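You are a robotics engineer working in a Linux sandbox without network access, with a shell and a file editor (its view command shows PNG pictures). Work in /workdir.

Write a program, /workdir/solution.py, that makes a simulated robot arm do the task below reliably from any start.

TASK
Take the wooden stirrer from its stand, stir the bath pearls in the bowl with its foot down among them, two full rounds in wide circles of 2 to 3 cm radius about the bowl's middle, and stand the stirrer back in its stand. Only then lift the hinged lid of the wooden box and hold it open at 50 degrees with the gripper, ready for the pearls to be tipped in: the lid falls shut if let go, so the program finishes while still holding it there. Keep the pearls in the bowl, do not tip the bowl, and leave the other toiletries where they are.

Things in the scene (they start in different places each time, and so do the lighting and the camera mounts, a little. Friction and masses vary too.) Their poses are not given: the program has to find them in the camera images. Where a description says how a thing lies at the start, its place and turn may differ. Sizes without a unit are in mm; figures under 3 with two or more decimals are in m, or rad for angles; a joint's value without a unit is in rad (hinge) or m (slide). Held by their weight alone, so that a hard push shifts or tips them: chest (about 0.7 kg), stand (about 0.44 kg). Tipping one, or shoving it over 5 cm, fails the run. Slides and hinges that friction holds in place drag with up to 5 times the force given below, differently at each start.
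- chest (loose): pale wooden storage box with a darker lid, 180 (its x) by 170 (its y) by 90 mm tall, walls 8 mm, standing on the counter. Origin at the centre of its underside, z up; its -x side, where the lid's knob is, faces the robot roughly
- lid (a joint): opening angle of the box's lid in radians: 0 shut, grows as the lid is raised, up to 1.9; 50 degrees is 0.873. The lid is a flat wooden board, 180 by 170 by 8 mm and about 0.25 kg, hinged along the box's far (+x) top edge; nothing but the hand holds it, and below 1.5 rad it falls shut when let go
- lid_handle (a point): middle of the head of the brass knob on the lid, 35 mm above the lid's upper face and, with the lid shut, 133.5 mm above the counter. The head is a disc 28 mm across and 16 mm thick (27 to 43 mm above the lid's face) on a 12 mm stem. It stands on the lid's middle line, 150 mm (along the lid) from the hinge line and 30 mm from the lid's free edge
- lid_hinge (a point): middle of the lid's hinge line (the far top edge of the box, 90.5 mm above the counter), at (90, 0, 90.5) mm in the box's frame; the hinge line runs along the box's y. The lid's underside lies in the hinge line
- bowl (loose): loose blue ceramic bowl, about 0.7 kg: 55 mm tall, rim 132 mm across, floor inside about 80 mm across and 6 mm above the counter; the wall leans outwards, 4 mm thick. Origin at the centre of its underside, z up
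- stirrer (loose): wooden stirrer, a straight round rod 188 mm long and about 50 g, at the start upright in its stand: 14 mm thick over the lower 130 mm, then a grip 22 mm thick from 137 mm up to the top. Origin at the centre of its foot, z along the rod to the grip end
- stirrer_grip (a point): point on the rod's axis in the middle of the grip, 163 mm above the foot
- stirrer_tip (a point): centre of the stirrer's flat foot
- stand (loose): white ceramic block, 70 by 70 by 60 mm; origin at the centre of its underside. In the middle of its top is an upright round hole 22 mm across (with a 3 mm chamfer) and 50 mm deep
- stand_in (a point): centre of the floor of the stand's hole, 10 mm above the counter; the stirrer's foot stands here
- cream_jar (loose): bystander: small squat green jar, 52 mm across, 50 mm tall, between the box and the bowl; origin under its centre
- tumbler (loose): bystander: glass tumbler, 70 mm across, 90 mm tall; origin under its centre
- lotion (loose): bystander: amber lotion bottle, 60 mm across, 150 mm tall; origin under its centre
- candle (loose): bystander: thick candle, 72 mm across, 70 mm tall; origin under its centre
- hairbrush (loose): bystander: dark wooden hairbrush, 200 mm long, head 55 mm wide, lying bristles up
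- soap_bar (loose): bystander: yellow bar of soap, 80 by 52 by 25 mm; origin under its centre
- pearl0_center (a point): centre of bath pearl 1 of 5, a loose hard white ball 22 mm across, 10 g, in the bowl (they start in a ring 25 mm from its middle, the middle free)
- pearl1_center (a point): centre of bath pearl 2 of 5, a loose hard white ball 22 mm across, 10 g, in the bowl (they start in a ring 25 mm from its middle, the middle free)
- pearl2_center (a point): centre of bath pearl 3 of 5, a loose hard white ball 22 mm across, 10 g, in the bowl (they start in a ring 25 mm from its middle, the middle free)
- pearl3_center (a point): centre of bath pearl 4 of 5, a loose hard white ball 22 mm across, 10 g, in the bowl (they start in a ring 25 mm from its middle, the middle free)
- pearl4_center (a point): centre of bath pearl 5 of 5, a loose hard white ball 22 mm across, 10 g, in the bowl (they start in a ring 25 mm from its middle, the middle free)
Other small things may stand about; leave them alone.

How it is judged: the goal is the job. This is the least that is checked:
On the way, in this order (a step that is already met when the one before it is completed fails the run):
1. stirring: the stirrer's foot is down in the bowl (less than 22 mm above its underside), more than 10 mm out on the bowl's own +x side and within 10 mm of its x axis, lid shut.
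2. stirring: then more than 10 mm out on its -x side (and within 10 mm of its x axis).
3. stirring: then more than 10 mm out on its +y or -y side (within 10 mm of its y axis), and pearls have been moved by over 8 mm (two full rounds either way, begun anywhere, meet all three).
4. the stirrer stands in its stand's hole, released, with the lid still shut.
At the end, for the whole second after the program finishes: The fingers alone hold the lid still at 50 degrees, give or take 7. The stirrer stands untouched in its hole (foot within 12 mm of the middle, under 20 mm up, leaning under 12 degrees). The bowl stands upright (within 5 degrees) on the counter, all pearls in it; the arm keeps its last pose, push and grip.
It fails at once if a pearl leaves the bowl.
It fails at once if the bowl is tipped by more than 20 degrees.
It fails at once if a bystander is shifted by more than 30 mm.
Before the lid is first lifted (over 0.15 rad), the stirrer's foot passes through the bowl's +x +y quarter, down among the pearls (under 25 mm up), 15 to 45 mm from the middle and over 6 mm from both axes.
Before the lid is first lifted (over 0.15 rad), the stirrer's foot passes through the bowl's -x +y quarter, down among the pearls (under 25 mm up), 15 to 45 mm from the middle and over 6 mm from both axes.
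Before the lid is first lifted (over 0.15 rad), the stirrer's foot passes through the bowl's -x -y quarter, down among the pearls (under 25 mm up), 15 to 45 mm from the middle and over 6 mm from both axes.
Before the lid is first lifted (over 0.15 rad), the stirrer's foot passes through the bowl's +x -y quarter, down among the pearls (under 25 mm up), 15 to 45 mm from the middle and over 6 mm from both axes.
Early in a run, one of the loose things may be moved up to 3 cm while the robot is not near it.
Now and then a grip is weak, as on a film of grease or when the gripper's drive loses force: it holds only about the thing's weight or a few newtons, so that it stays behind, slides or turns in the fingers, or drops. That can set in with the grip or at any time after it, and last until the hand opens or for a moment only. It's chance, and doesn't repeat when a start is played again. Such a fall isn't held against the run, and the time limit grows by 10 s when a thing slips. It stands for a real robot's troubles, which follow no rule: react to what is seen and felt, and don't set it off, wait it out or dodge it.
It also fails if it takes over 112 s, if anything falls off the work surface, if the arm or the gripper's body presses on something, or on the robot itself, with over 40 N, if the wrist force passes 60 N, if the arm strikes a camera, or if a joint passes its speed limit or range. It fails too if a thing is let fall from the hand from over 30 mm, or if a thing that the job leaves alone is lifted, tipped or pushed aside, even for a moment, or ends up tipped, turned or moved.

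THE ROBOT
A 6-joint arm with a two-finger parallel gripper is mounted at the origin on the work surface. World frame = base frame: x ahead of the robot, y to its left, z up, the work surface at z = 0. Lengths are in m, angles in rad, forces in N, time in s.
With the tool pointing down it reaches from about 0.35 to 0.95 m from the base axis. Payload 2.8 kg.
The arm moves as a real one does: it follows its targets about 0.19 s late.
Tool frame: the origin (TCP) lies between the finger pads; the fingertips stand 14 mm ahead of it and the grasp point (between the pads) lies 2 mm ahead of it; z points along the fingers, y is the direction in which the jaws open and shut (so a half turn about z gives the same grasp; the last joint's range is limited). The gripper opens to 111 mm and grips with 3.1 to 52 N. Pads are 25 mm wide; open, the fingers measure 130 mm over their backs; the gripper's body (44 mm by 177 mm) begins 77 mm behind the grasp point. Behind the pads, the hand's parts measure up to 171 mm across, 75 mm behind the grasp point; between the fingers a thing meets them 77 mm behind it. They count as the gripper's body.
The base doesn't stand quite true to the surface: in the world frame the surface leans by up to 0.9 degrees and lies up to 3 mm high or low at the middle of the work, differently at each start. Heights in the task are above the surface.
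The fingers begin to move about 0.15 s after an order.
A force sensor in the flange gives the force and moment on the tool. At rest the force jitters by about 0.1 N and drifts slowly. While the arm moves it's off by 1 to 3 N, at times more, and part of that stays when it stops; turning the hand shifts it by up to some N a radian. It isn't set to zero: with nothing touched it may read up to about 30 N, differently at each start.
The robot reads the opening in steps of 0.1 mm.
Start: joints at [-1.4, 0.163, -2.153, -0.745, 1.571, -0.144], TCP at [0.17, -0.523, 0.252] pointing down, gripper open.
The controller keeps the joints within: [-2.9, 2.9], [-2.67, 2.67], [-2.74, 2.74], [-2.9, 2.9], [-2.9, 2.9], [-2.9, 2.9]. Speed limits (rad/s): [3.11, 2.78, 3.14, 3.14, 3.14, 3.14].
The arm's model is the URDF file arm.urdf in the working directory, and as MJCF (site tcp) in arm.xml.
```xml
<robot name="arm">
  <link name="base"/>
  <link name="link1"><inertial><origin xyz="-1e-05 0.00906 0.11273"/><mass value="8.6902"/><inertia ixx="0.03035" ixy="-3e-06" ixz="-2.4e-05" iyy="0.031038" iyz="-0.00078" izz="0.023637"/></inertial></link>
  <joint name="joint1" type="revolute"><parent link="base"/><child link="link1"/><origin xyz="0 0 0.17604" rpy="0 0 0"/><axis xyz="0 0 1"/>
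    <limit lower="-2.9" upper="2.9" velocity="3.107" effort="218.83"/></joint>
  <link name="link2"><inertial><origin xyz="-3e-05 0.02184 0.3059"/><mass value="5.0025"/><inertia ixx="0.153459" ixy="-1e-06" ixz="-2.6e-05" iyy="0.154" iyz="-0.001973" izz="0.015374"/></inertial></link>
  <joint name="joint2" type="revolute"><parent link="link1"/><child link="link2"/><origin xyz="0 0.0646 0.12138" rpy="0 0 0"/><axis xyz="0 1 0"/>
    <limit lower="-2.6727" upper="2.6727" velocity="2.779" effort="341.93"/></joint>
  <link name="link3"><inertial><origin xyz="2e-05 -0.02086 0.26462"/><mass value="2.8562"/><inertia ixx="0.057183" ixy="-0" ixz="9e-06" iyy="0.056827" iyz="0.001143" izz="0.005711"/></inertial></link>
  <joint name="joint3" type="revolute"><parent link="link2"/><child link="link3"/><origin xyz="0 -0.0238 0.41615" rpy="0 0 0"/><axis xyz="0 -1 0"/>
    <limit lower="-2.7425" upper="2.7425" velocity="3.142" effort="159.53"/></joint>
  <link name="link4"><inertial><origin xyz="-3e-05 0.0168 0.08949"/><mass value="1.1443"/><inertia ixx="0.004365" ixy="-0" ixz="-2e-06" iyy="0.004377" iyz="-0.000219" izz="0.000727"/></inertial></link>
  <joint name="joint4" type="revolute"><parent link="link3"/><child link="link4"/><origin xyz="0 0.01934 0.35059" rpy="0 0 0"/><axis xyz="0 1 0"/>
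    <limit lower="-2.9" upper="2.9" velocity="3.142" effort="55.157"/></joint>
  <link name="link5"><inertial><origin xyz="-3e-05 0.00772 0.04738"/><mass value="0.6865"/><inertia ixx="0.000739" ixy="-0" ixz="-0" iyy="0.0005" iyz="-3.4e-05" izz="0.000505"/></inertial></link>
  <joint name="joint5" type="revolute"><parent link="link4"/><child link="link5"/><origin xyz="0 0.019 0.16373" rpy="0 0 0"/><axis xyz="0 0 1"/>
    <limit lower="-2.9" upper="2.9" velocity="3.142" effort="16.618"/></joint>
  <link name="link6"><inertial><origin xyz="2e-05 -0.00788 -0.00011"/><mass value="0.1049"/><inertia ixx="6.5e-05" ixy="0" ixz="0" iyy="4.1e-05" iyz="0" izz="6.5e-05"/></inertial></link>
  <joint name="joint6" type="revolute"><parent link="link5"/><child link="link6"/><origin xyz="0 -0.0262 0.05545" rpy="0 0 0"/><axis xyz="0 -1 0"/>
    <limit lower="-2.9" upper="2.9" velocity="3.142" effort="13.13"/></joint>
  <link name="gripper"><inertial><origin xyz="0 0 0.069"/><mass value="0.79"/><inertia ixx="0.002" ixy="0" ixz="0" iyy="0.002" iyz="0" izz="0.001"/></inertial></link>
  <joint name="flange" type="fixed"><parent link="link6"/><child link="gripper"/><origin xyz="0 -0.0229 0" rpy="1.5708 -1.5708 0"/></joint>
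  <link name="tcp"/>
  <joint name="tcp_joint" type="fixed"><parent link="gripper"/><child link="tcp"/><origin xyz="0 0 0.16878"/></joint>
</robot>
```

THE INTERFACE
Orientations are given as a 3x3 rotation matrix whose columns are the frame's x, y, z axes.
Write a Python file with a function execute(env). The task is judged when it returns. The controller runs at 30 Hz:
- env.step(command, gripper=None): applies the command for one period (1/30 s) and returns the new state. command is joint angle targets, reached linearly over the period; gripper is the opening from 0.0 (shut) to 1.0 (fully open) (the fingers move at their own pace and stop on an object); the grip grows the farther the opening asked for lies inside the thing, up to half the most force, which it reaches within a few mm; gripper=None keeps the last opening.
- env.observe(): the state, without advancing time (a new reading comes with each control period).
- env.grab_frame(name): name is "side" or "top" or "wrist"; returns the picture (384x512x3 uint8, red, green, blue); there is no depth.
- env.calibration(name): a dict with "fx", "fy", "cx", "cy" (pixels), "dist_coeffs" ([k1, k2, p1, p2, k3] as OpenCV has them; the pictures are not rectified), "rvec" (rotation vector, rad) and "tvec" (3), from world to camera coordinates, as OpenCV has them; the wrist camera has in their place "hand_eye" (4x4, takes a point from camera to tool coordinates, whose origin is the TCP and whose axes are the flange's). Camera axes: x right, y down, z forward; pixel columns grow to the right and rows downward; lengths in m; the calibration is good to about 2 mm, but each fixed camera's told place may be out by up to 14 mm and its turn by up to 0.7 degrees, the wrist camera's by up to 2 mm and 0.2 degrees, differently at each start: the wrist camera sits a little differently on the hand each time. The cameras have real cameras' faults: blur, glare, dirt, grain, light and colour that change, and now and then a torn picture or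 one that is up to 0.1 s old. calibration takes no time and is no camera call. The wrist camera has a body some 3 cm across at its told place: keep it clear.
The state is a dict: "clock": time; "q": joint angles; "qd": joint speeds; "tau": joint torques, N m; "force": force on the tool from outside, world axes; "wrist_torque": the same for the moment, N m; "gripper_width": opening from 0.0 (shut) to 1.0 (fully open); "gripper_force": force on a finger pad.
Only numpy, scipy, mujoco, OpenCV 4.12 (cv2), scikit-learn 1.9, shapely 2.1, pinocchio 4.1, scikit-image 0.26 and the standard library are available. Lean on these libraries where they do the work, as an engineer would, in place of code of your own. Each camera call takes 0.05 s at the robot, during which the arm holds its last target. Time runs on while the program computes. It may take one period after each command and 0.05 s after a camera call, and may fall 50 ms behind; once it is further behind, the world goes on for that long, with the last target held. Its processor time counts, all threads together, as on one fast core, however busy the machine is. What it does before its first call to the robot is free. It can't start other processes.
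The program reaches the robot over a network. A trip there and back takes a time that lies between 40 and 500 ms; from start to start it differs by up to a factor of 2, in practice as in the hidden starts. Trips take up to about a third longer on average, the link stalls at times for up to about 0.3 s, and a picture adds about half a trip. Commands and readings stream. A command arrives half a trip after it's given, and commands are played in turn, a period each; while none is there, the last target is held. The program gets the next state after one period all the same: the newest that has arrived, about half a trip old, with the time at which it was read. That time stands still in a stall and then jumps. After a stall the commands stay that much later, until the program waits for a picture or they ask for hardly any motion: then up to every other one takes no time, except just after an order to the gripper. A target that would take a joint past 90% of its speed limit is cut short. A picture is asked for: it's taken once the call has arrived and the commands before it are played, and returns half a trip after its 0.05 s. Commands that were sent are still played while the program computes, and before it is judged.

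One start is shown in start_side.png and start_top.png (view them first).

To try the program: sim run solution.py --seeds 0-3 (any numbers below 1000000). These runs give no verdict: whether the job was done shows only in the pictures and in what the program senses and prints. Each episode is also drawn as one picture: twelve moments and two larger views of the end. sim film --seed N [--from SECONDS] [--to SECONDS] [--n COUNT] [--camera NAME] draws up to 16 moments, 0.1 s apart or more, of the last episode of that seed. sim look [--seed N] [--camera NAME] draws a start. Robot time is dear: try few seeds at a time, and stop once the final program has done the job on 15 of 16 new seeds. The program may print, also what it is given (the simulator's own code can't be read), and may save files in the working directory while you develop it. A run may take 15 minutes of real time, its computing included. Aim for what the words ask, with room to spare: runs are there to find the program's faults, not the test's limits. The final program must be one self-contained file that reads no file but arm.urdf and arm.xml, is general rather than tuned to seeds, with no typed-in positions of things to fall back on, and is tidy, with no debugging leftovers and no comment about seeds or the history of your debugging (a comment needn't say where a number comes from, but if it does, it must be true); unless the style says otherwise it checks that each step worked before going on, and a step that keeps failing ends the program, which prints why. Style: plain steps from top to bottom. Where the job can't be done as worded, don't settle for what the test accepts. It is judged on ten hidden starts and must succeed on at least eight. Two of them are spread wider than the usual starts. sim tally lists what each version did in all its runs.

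View /workdir/start_side.png

View /workdir/start_top.png

```bash
cd /workdir; ls -la; cat arm.xml; sim --help; nproc
```

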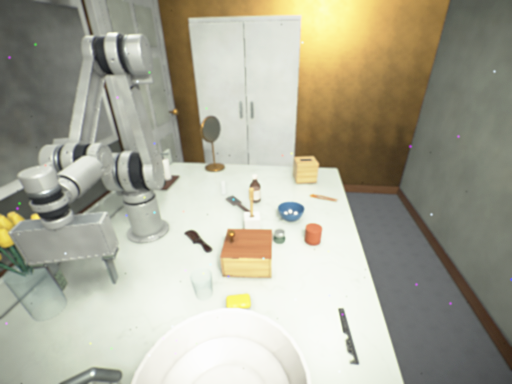

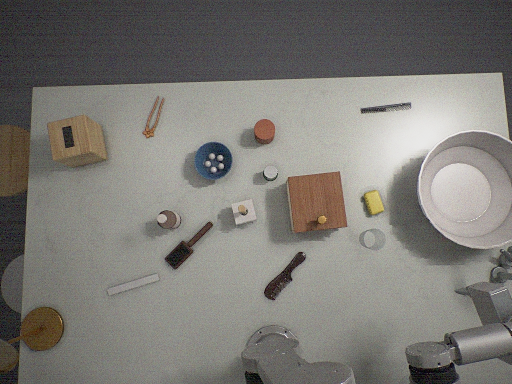

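```text
total 600
drwxr-xr-x  3 agent agent   4096 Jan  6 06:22 .
drwxr-xr-x 23 root  root    4096 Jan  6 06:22 ..
-rw-r--r--  1 agent agent   3052 Jan  1  1970 arm.urdf
-rw-r--r--  1 agent agent   2086 Jan  1  1970 arm.xml
drwxr-xr-x  2 agent agent   4096 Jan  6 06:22 pics
-rw-r--r--  1 agent agent 212717 Jan  1  1970 start_side.png
-rw-r--r--  1 agent agent 380069 Jan  1  1970 start_top.png
<mujoco model="arm">
  <compiler angle="radian" eulerseq="XYZ"/>
  <worldbody>
    <body name="link1" pos="0 0 0.17604" euler="0 0 0">
      <joint name="joint1" axis="0 0 1" range="-2.9 2.9" armature="6.95"/>
      <inertial pos="-1e-05 0.00906 0.11273" mass="8.6902" fullinertia="0.03035 0.031038 0.023637 -3e-06 -2.4e-05 -0.00078"/>
      <body name="link2" pos="0 0.0646 0.12138" euler="0 0 0">
        <joint name="joint2" axis="0 1 0" range="-2.6727 2.6727" armature="19"/>
        <inertial pos="-3e-05 0.02184 0.3059" mass="5.0025" fullinertia="0.153459 0.154 0.015374 -1e-06 -2.6e-05 -0.001973"/>
        <body name="link3" pos="0 -0.0238 0.41615" euler="0 0 0">
          <joint name="joint3" axis="0 -1 0" range="-2.7425 2.7425" armature="2.46"/>
          <inertial pos="2e-05 -0.02086 0.26462" mass="2.8562" fullinertia="0.057183 0.056827 0.005711 -0 9e-06 0.001143"/>
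          <body name="link4" pos="0 0.01934 0.35059" euler="0 0 0">
            <joint name="joint4" axis="0 1 0" range="-2.9 2.9" armature="0.411"/>
            <inertial pos="-3e-05 0.0168 0.08949" mass="1.1443" fullinertia="0.004365 0.004377 0.000727 -0 -2e-06 -0.000219"/>
            <body name="link5" pos="0 0.019 0.16373" euler="0 0 0">
              <joint name="joint5" axis="0 0 1" range="-2.9 2.9" armature="0.114"/>
              <inertial pos="-3e-05 0.00772 0.04738" mass="0.6865" fullinertia="0.000739 0.0005 0.000505 -0 -0 -3.4e-05"/>
              <body name="link6" pos="0 -0.0262 0.05545" euler="0 0 0">
                <joint name="joint6" axis="0 -1 0" range="-2.9 2.9" armature="0.0932"/>
                <inertial pos="2e-05 -0.00788 -0.00011" mass="0.1049" fullinertia="6.5e-05 4.1e-05 6.5e-05 0 0 0"/>
                <body name="gripper" pos="0 -0.0229 0" euler="1.5708 -1.5708 0">
                  <inertial pos="0 0 0.069" mass="0.79" diaginertia="0.002 0.002 0.001"/>
                  <site name="tcp" pos="0 0 0.16878"/>
                </body>
              </body>
            </body>
          </body>
        </body>
      </body>
    </body>
  </worldbody>
</mujoco>usage: sim [-h] {run,look,film,tally} ...

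positional arguments:
  {run,look,film,tally}

options:
  -h, --help            show this help message and exit
4
```

```bash
cd /workdir; sim run --help; sim look --help; sim film --help; ls pics; for s in 0 1 2 3 4 5; do sim look --seed $s --camera top; done; ls pics; python3 -c "import cv2,sys;print(cv2.__version__,sys.version)"; python3 -c "import matplotlib"
```

```text
usage: sim run [-h] [--seeds SEEDS] [--film] program

positional arguments:
  program

options:
  -h, --help     show this help message and exit
  --seeds SEEDS
  --film
usage: sim look [-h] [--seed SEED] [--camera CAMERA]

options:
  -h, --help       show this help message and exit
  --seed SEED
  --camera CAMERA
usage: sim film [-h] [--seed SEED] [--from START] [--to STOP] [--n N]
                [--camera CAMERA]

options:
  -h, --help       show this help message and exit
  --seed SEED
  --from START
  --to STOP
  --n N
  --camera CAMERA
picture: /workdir/pics/look_1.png
picture: /workdir/pics/look_2.png
picture: /workdir/pics/look_3.png
picture: /workdir/pics/look_4.png
picture: /workdir/pics/look_5.png
picture: /workdir/pics/look_6.png
look_1.png
look_2.png
look_3.png
look_4.png
look_5.png
look_6.png
4.12.0 3.13.15 (main, Aug  5 2026, 12:25:43) [GCC 15.3.0]
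Traceback (most recent call last):
  File "<string>", line 1, in <module>
    import matplotlib
ModuleNotFoundError: No module named 'matplotlib'
```

```bash
cd /workdir; mkdir -p dev; for s in 6 7 8 9 10 11; do sim look --seed $s --camera top; done; python3 -c "
import cv2,numpy as np
for k in (0,1):
  im=[cv2.imread(f'pics/look_{i+6*k}.png') for i in range(1,7)];print(im[0].shape)
  cv2.imwrite(f'dev/m{k}.png',np.vstack([np.hstack(im[:3]),np.hstack(im[3:])]))"
```

View /workdir/dev/m0.png

View /workdir/dev/m1.png

```text
picture: /workdir/pics/look_7.png
picture: /workdir/pics/look_8.png
picture: /workdir/pics/look_9.png
picture: /workdir/pics/look_10.png
picture: /workdir/pics/look_11.png
picture: /workdir/pics/look_12.png
(384, 512, 3)
(384, 512, 3)
```

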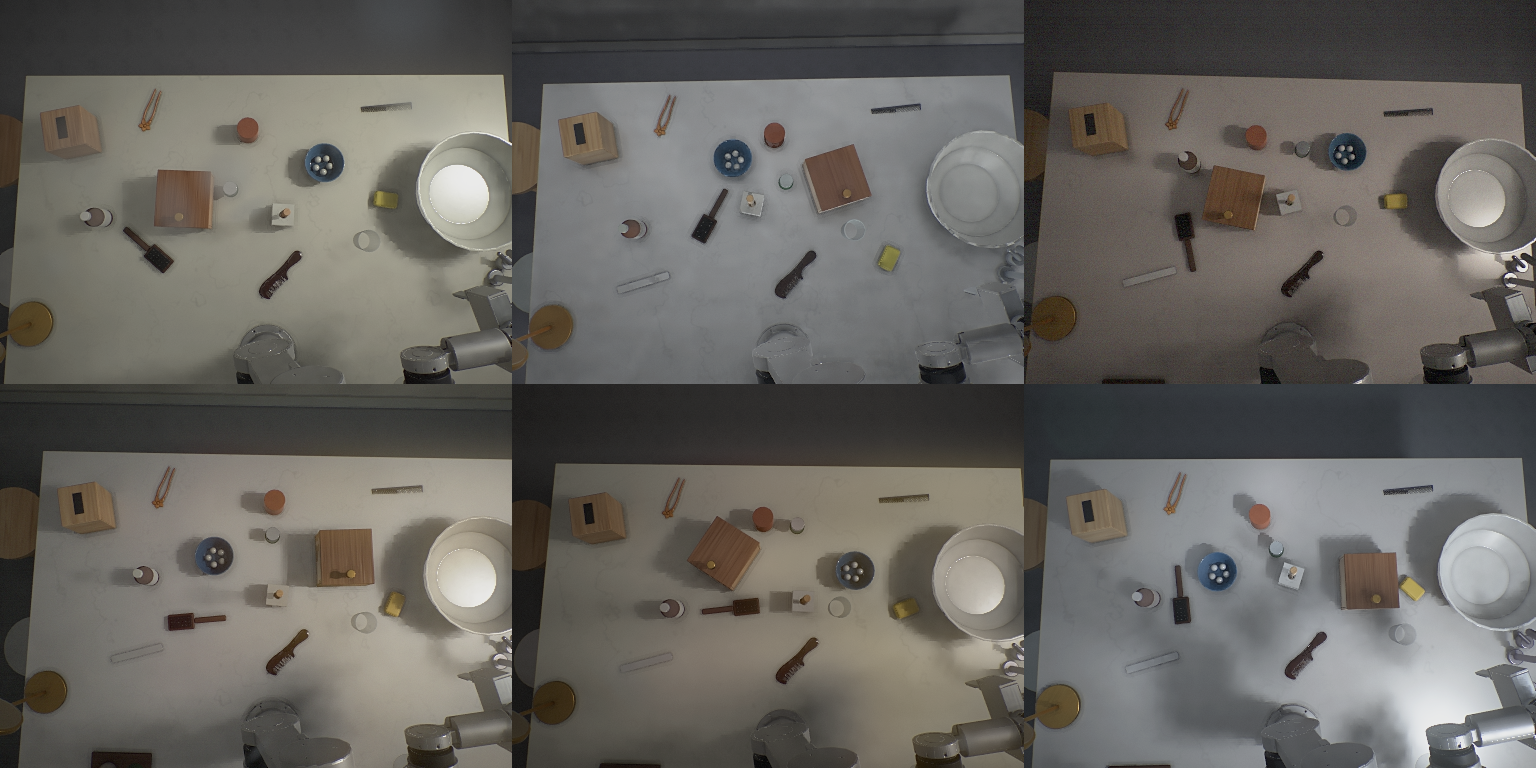

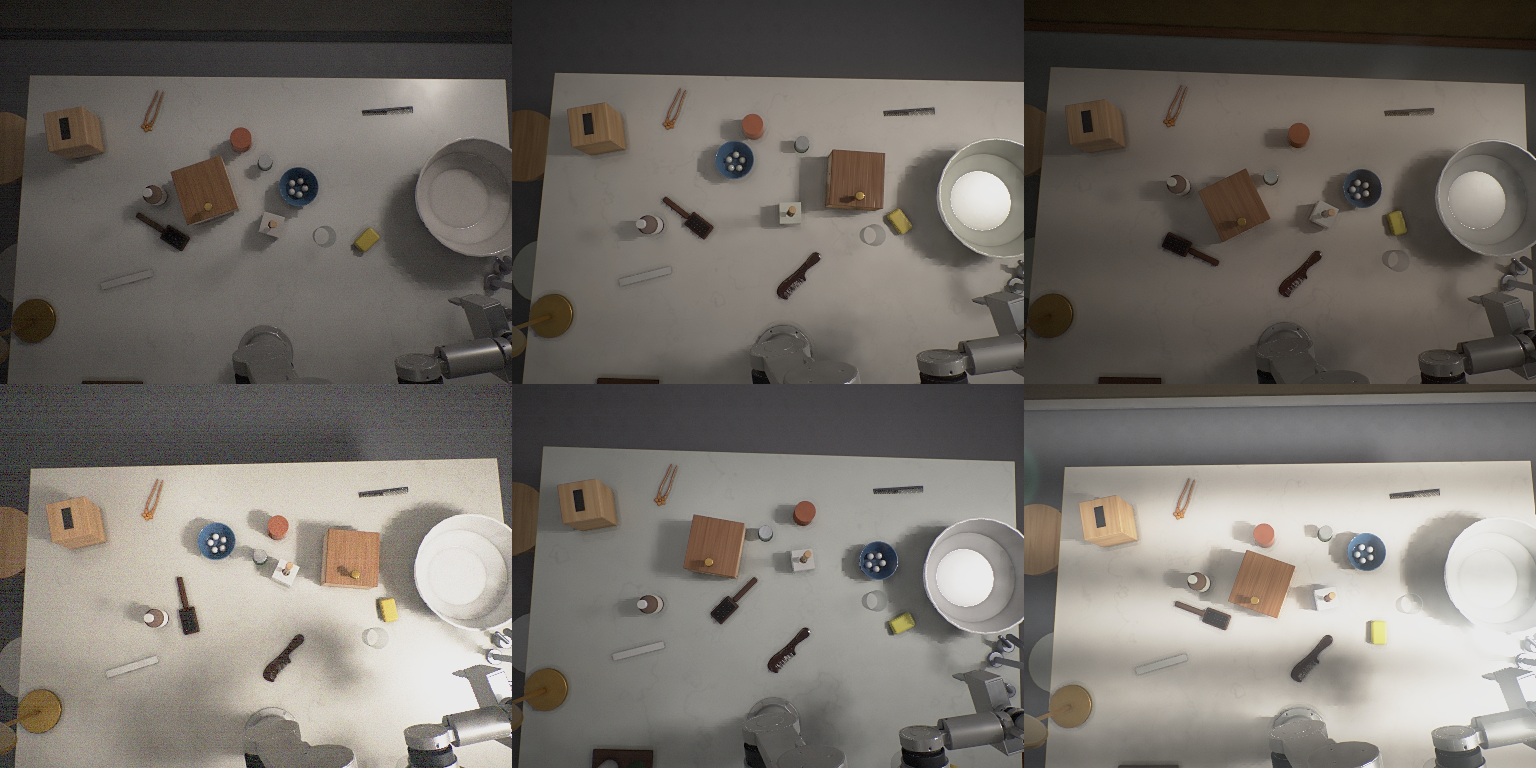

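```bash
cd /workdir; cat > dev/probe0.py <<'E'
import numpy as np, cv2, pickle, mujoco
def execute(env):
    np.set_printoptions(precision=4,suppress=True)
    for n in ("top","side","wrist"): print(n,env.calibration(n))
    s=env.observe(); print(s)
    for n in ("top","side","wrist"):
        im=env.grab_frame(n); print(n,env.observe()['clock']); cv2.imwrite(f'/workdir/dev/p0_{n}.png',im[...,::-1])
    m=mujoco.MjModel.from_xml_path('arm.xml');d=mujoco.MjData(m);d.qpos[:]=s['q'];mujoco.mj_kinematics(m,d);print(d.site_xpos,d.site_xmat.reshape(3,3))
    for i in range(30):
        t=env.step(s['q'],0.0); print(t['clock'],t['gripper_width'],t['gripper_force'])
E
sim run dev/probe0.py --seeds 0
```

```text
seed 0: ran (3.14 s)
  peaks (forces smoothed over 0.04 s; joint_speed as a share of its limit): {'wrist_N': 0.02, 'joint_speed': 0.0}
  printed:
    top {'fx': 369.1626666666666, 'fy': 369.1626666666666, 'cx': 255.5, 'cy': 191.5, 'dist_coeffs': array([-0.,  0.,  0.,  0.,  0.]), 'rvec': array([ 2.1457, -2.1746,  0.1157]), 'tvec': array([0.0429, 0.5356, 1.2083])}
    side {'fx': 265.8285714285714, 'fy': 265.8285714285714, 'cx': 260.5285714285714, 'cy': 208.4142857142857, 'dist_coeffs': array([-0.0284,  0.    ,  0.    ,  0.    ,  0.    ]), 'rvec': array([ 2.071 ,  0.1461, -0.0802]), 'tvec': array([-0.521 ,  0.0905,  1.2278])}
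    wrist {'fx': 266.9866666666667, 'fy': 270.7733333333333, 'cx': 255.5, 'cy': 191.5, 'dist_coeffs': array([-0.0428, -0.001 ,  0.    ,  0.    ,  0.    ]), 'hand_eye': array([[ 0.0003, -0.9587, -0.2843,  0.0807],
           [ 1.    ,  0.0003, -0.0001,  0.0072],
           [ 0.0002, -0.2843,  0.9587, -0.1481],
           [ 0.    ,  0.    ,  0.    ,  1.    ]])}
    {'clock': 0.0, 'q': array([-1.4004,  0.1631, -2.1538, -0.7445,  1.5708, -0.1444]), 'qd': array([ 0.0015, -0.0009, -0.003 , -0.0016, -0.0024, -0.    ]), 'tau': array([ -0.0811, -22.6365,  16.6845,  -4.3745,   0.0033,   0.0015]), 'force': array([  4.9842,   9.3902, -15.7165]), 'wrist_torque': array([ 0.3146, -0.0165,  0.0911]), 'gripper_force': 0.0, 'gripper_width': 1.0003604902667629}
    top 0.1917
    side 0.4417
    wrist 0.7
    [[ 0.1702 -0.5225  0.2518]] [[ 0.3096 -0.9509 -0.0003]
     [-0.9509 -0.3096  0.0016]
     [-0.0016 -0.0002 -1.    ]]
    0.7333 1.0003604902667629 0.0
    0.7667 1.0003604902667629 0.0
    0.8 1.0003604902667629 0.0
    0.8333 1.0003604902667629 0.0
    0.8667 1.0003604902667629 0.0
    0.9 1.0003604902667629 0.0
    0.9333 1.0003604902667629 0.0
    0.9667 1.0003604902667629 0.0
    1.0 0.9958543619322278 0.0
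    1.0333 0.9755767844268204 0.0
    1.0667 0.9474134823359769 0.0
    1.1 0.9147440519105985 0.0
    1.1333 0.8798215573179524 0.0
    1.1667 0.8437725306416727 0.0
    1.2 0.8077235039653928 0.0
    1.2333 0.7705479452054795 0.0
    1.2667 0.7344989185291997 0.0
    1.3 0.6973233597692862 0.0
    1.3333 0.6601478010093726 0.0
    1.3667 0.6229722422494594 0.0
    1.4 0.5857966834895458 0.0
    1.4333 0.549747656813266 0.0
    1.4667 0.5125720980533526 0.0
    1.5 0.47539653929343906 0.0
    1.5333 0.4382209805335256 0.0
    1.5667 0.4010454217736121 0.0
    1.6 0.3649963950973324 0.0
    1.6333 0.3278208363374189 0.0
    1.6667 0.2906452775775054 0.0
    1.7 0.25346971881759195 0.0
seed 0 drawn, picture: /workdir/pics/film_1_0.png
1 run
```

View /workdir/pics/film_1_0.png

View /workdir/dev/p0_wrist.png

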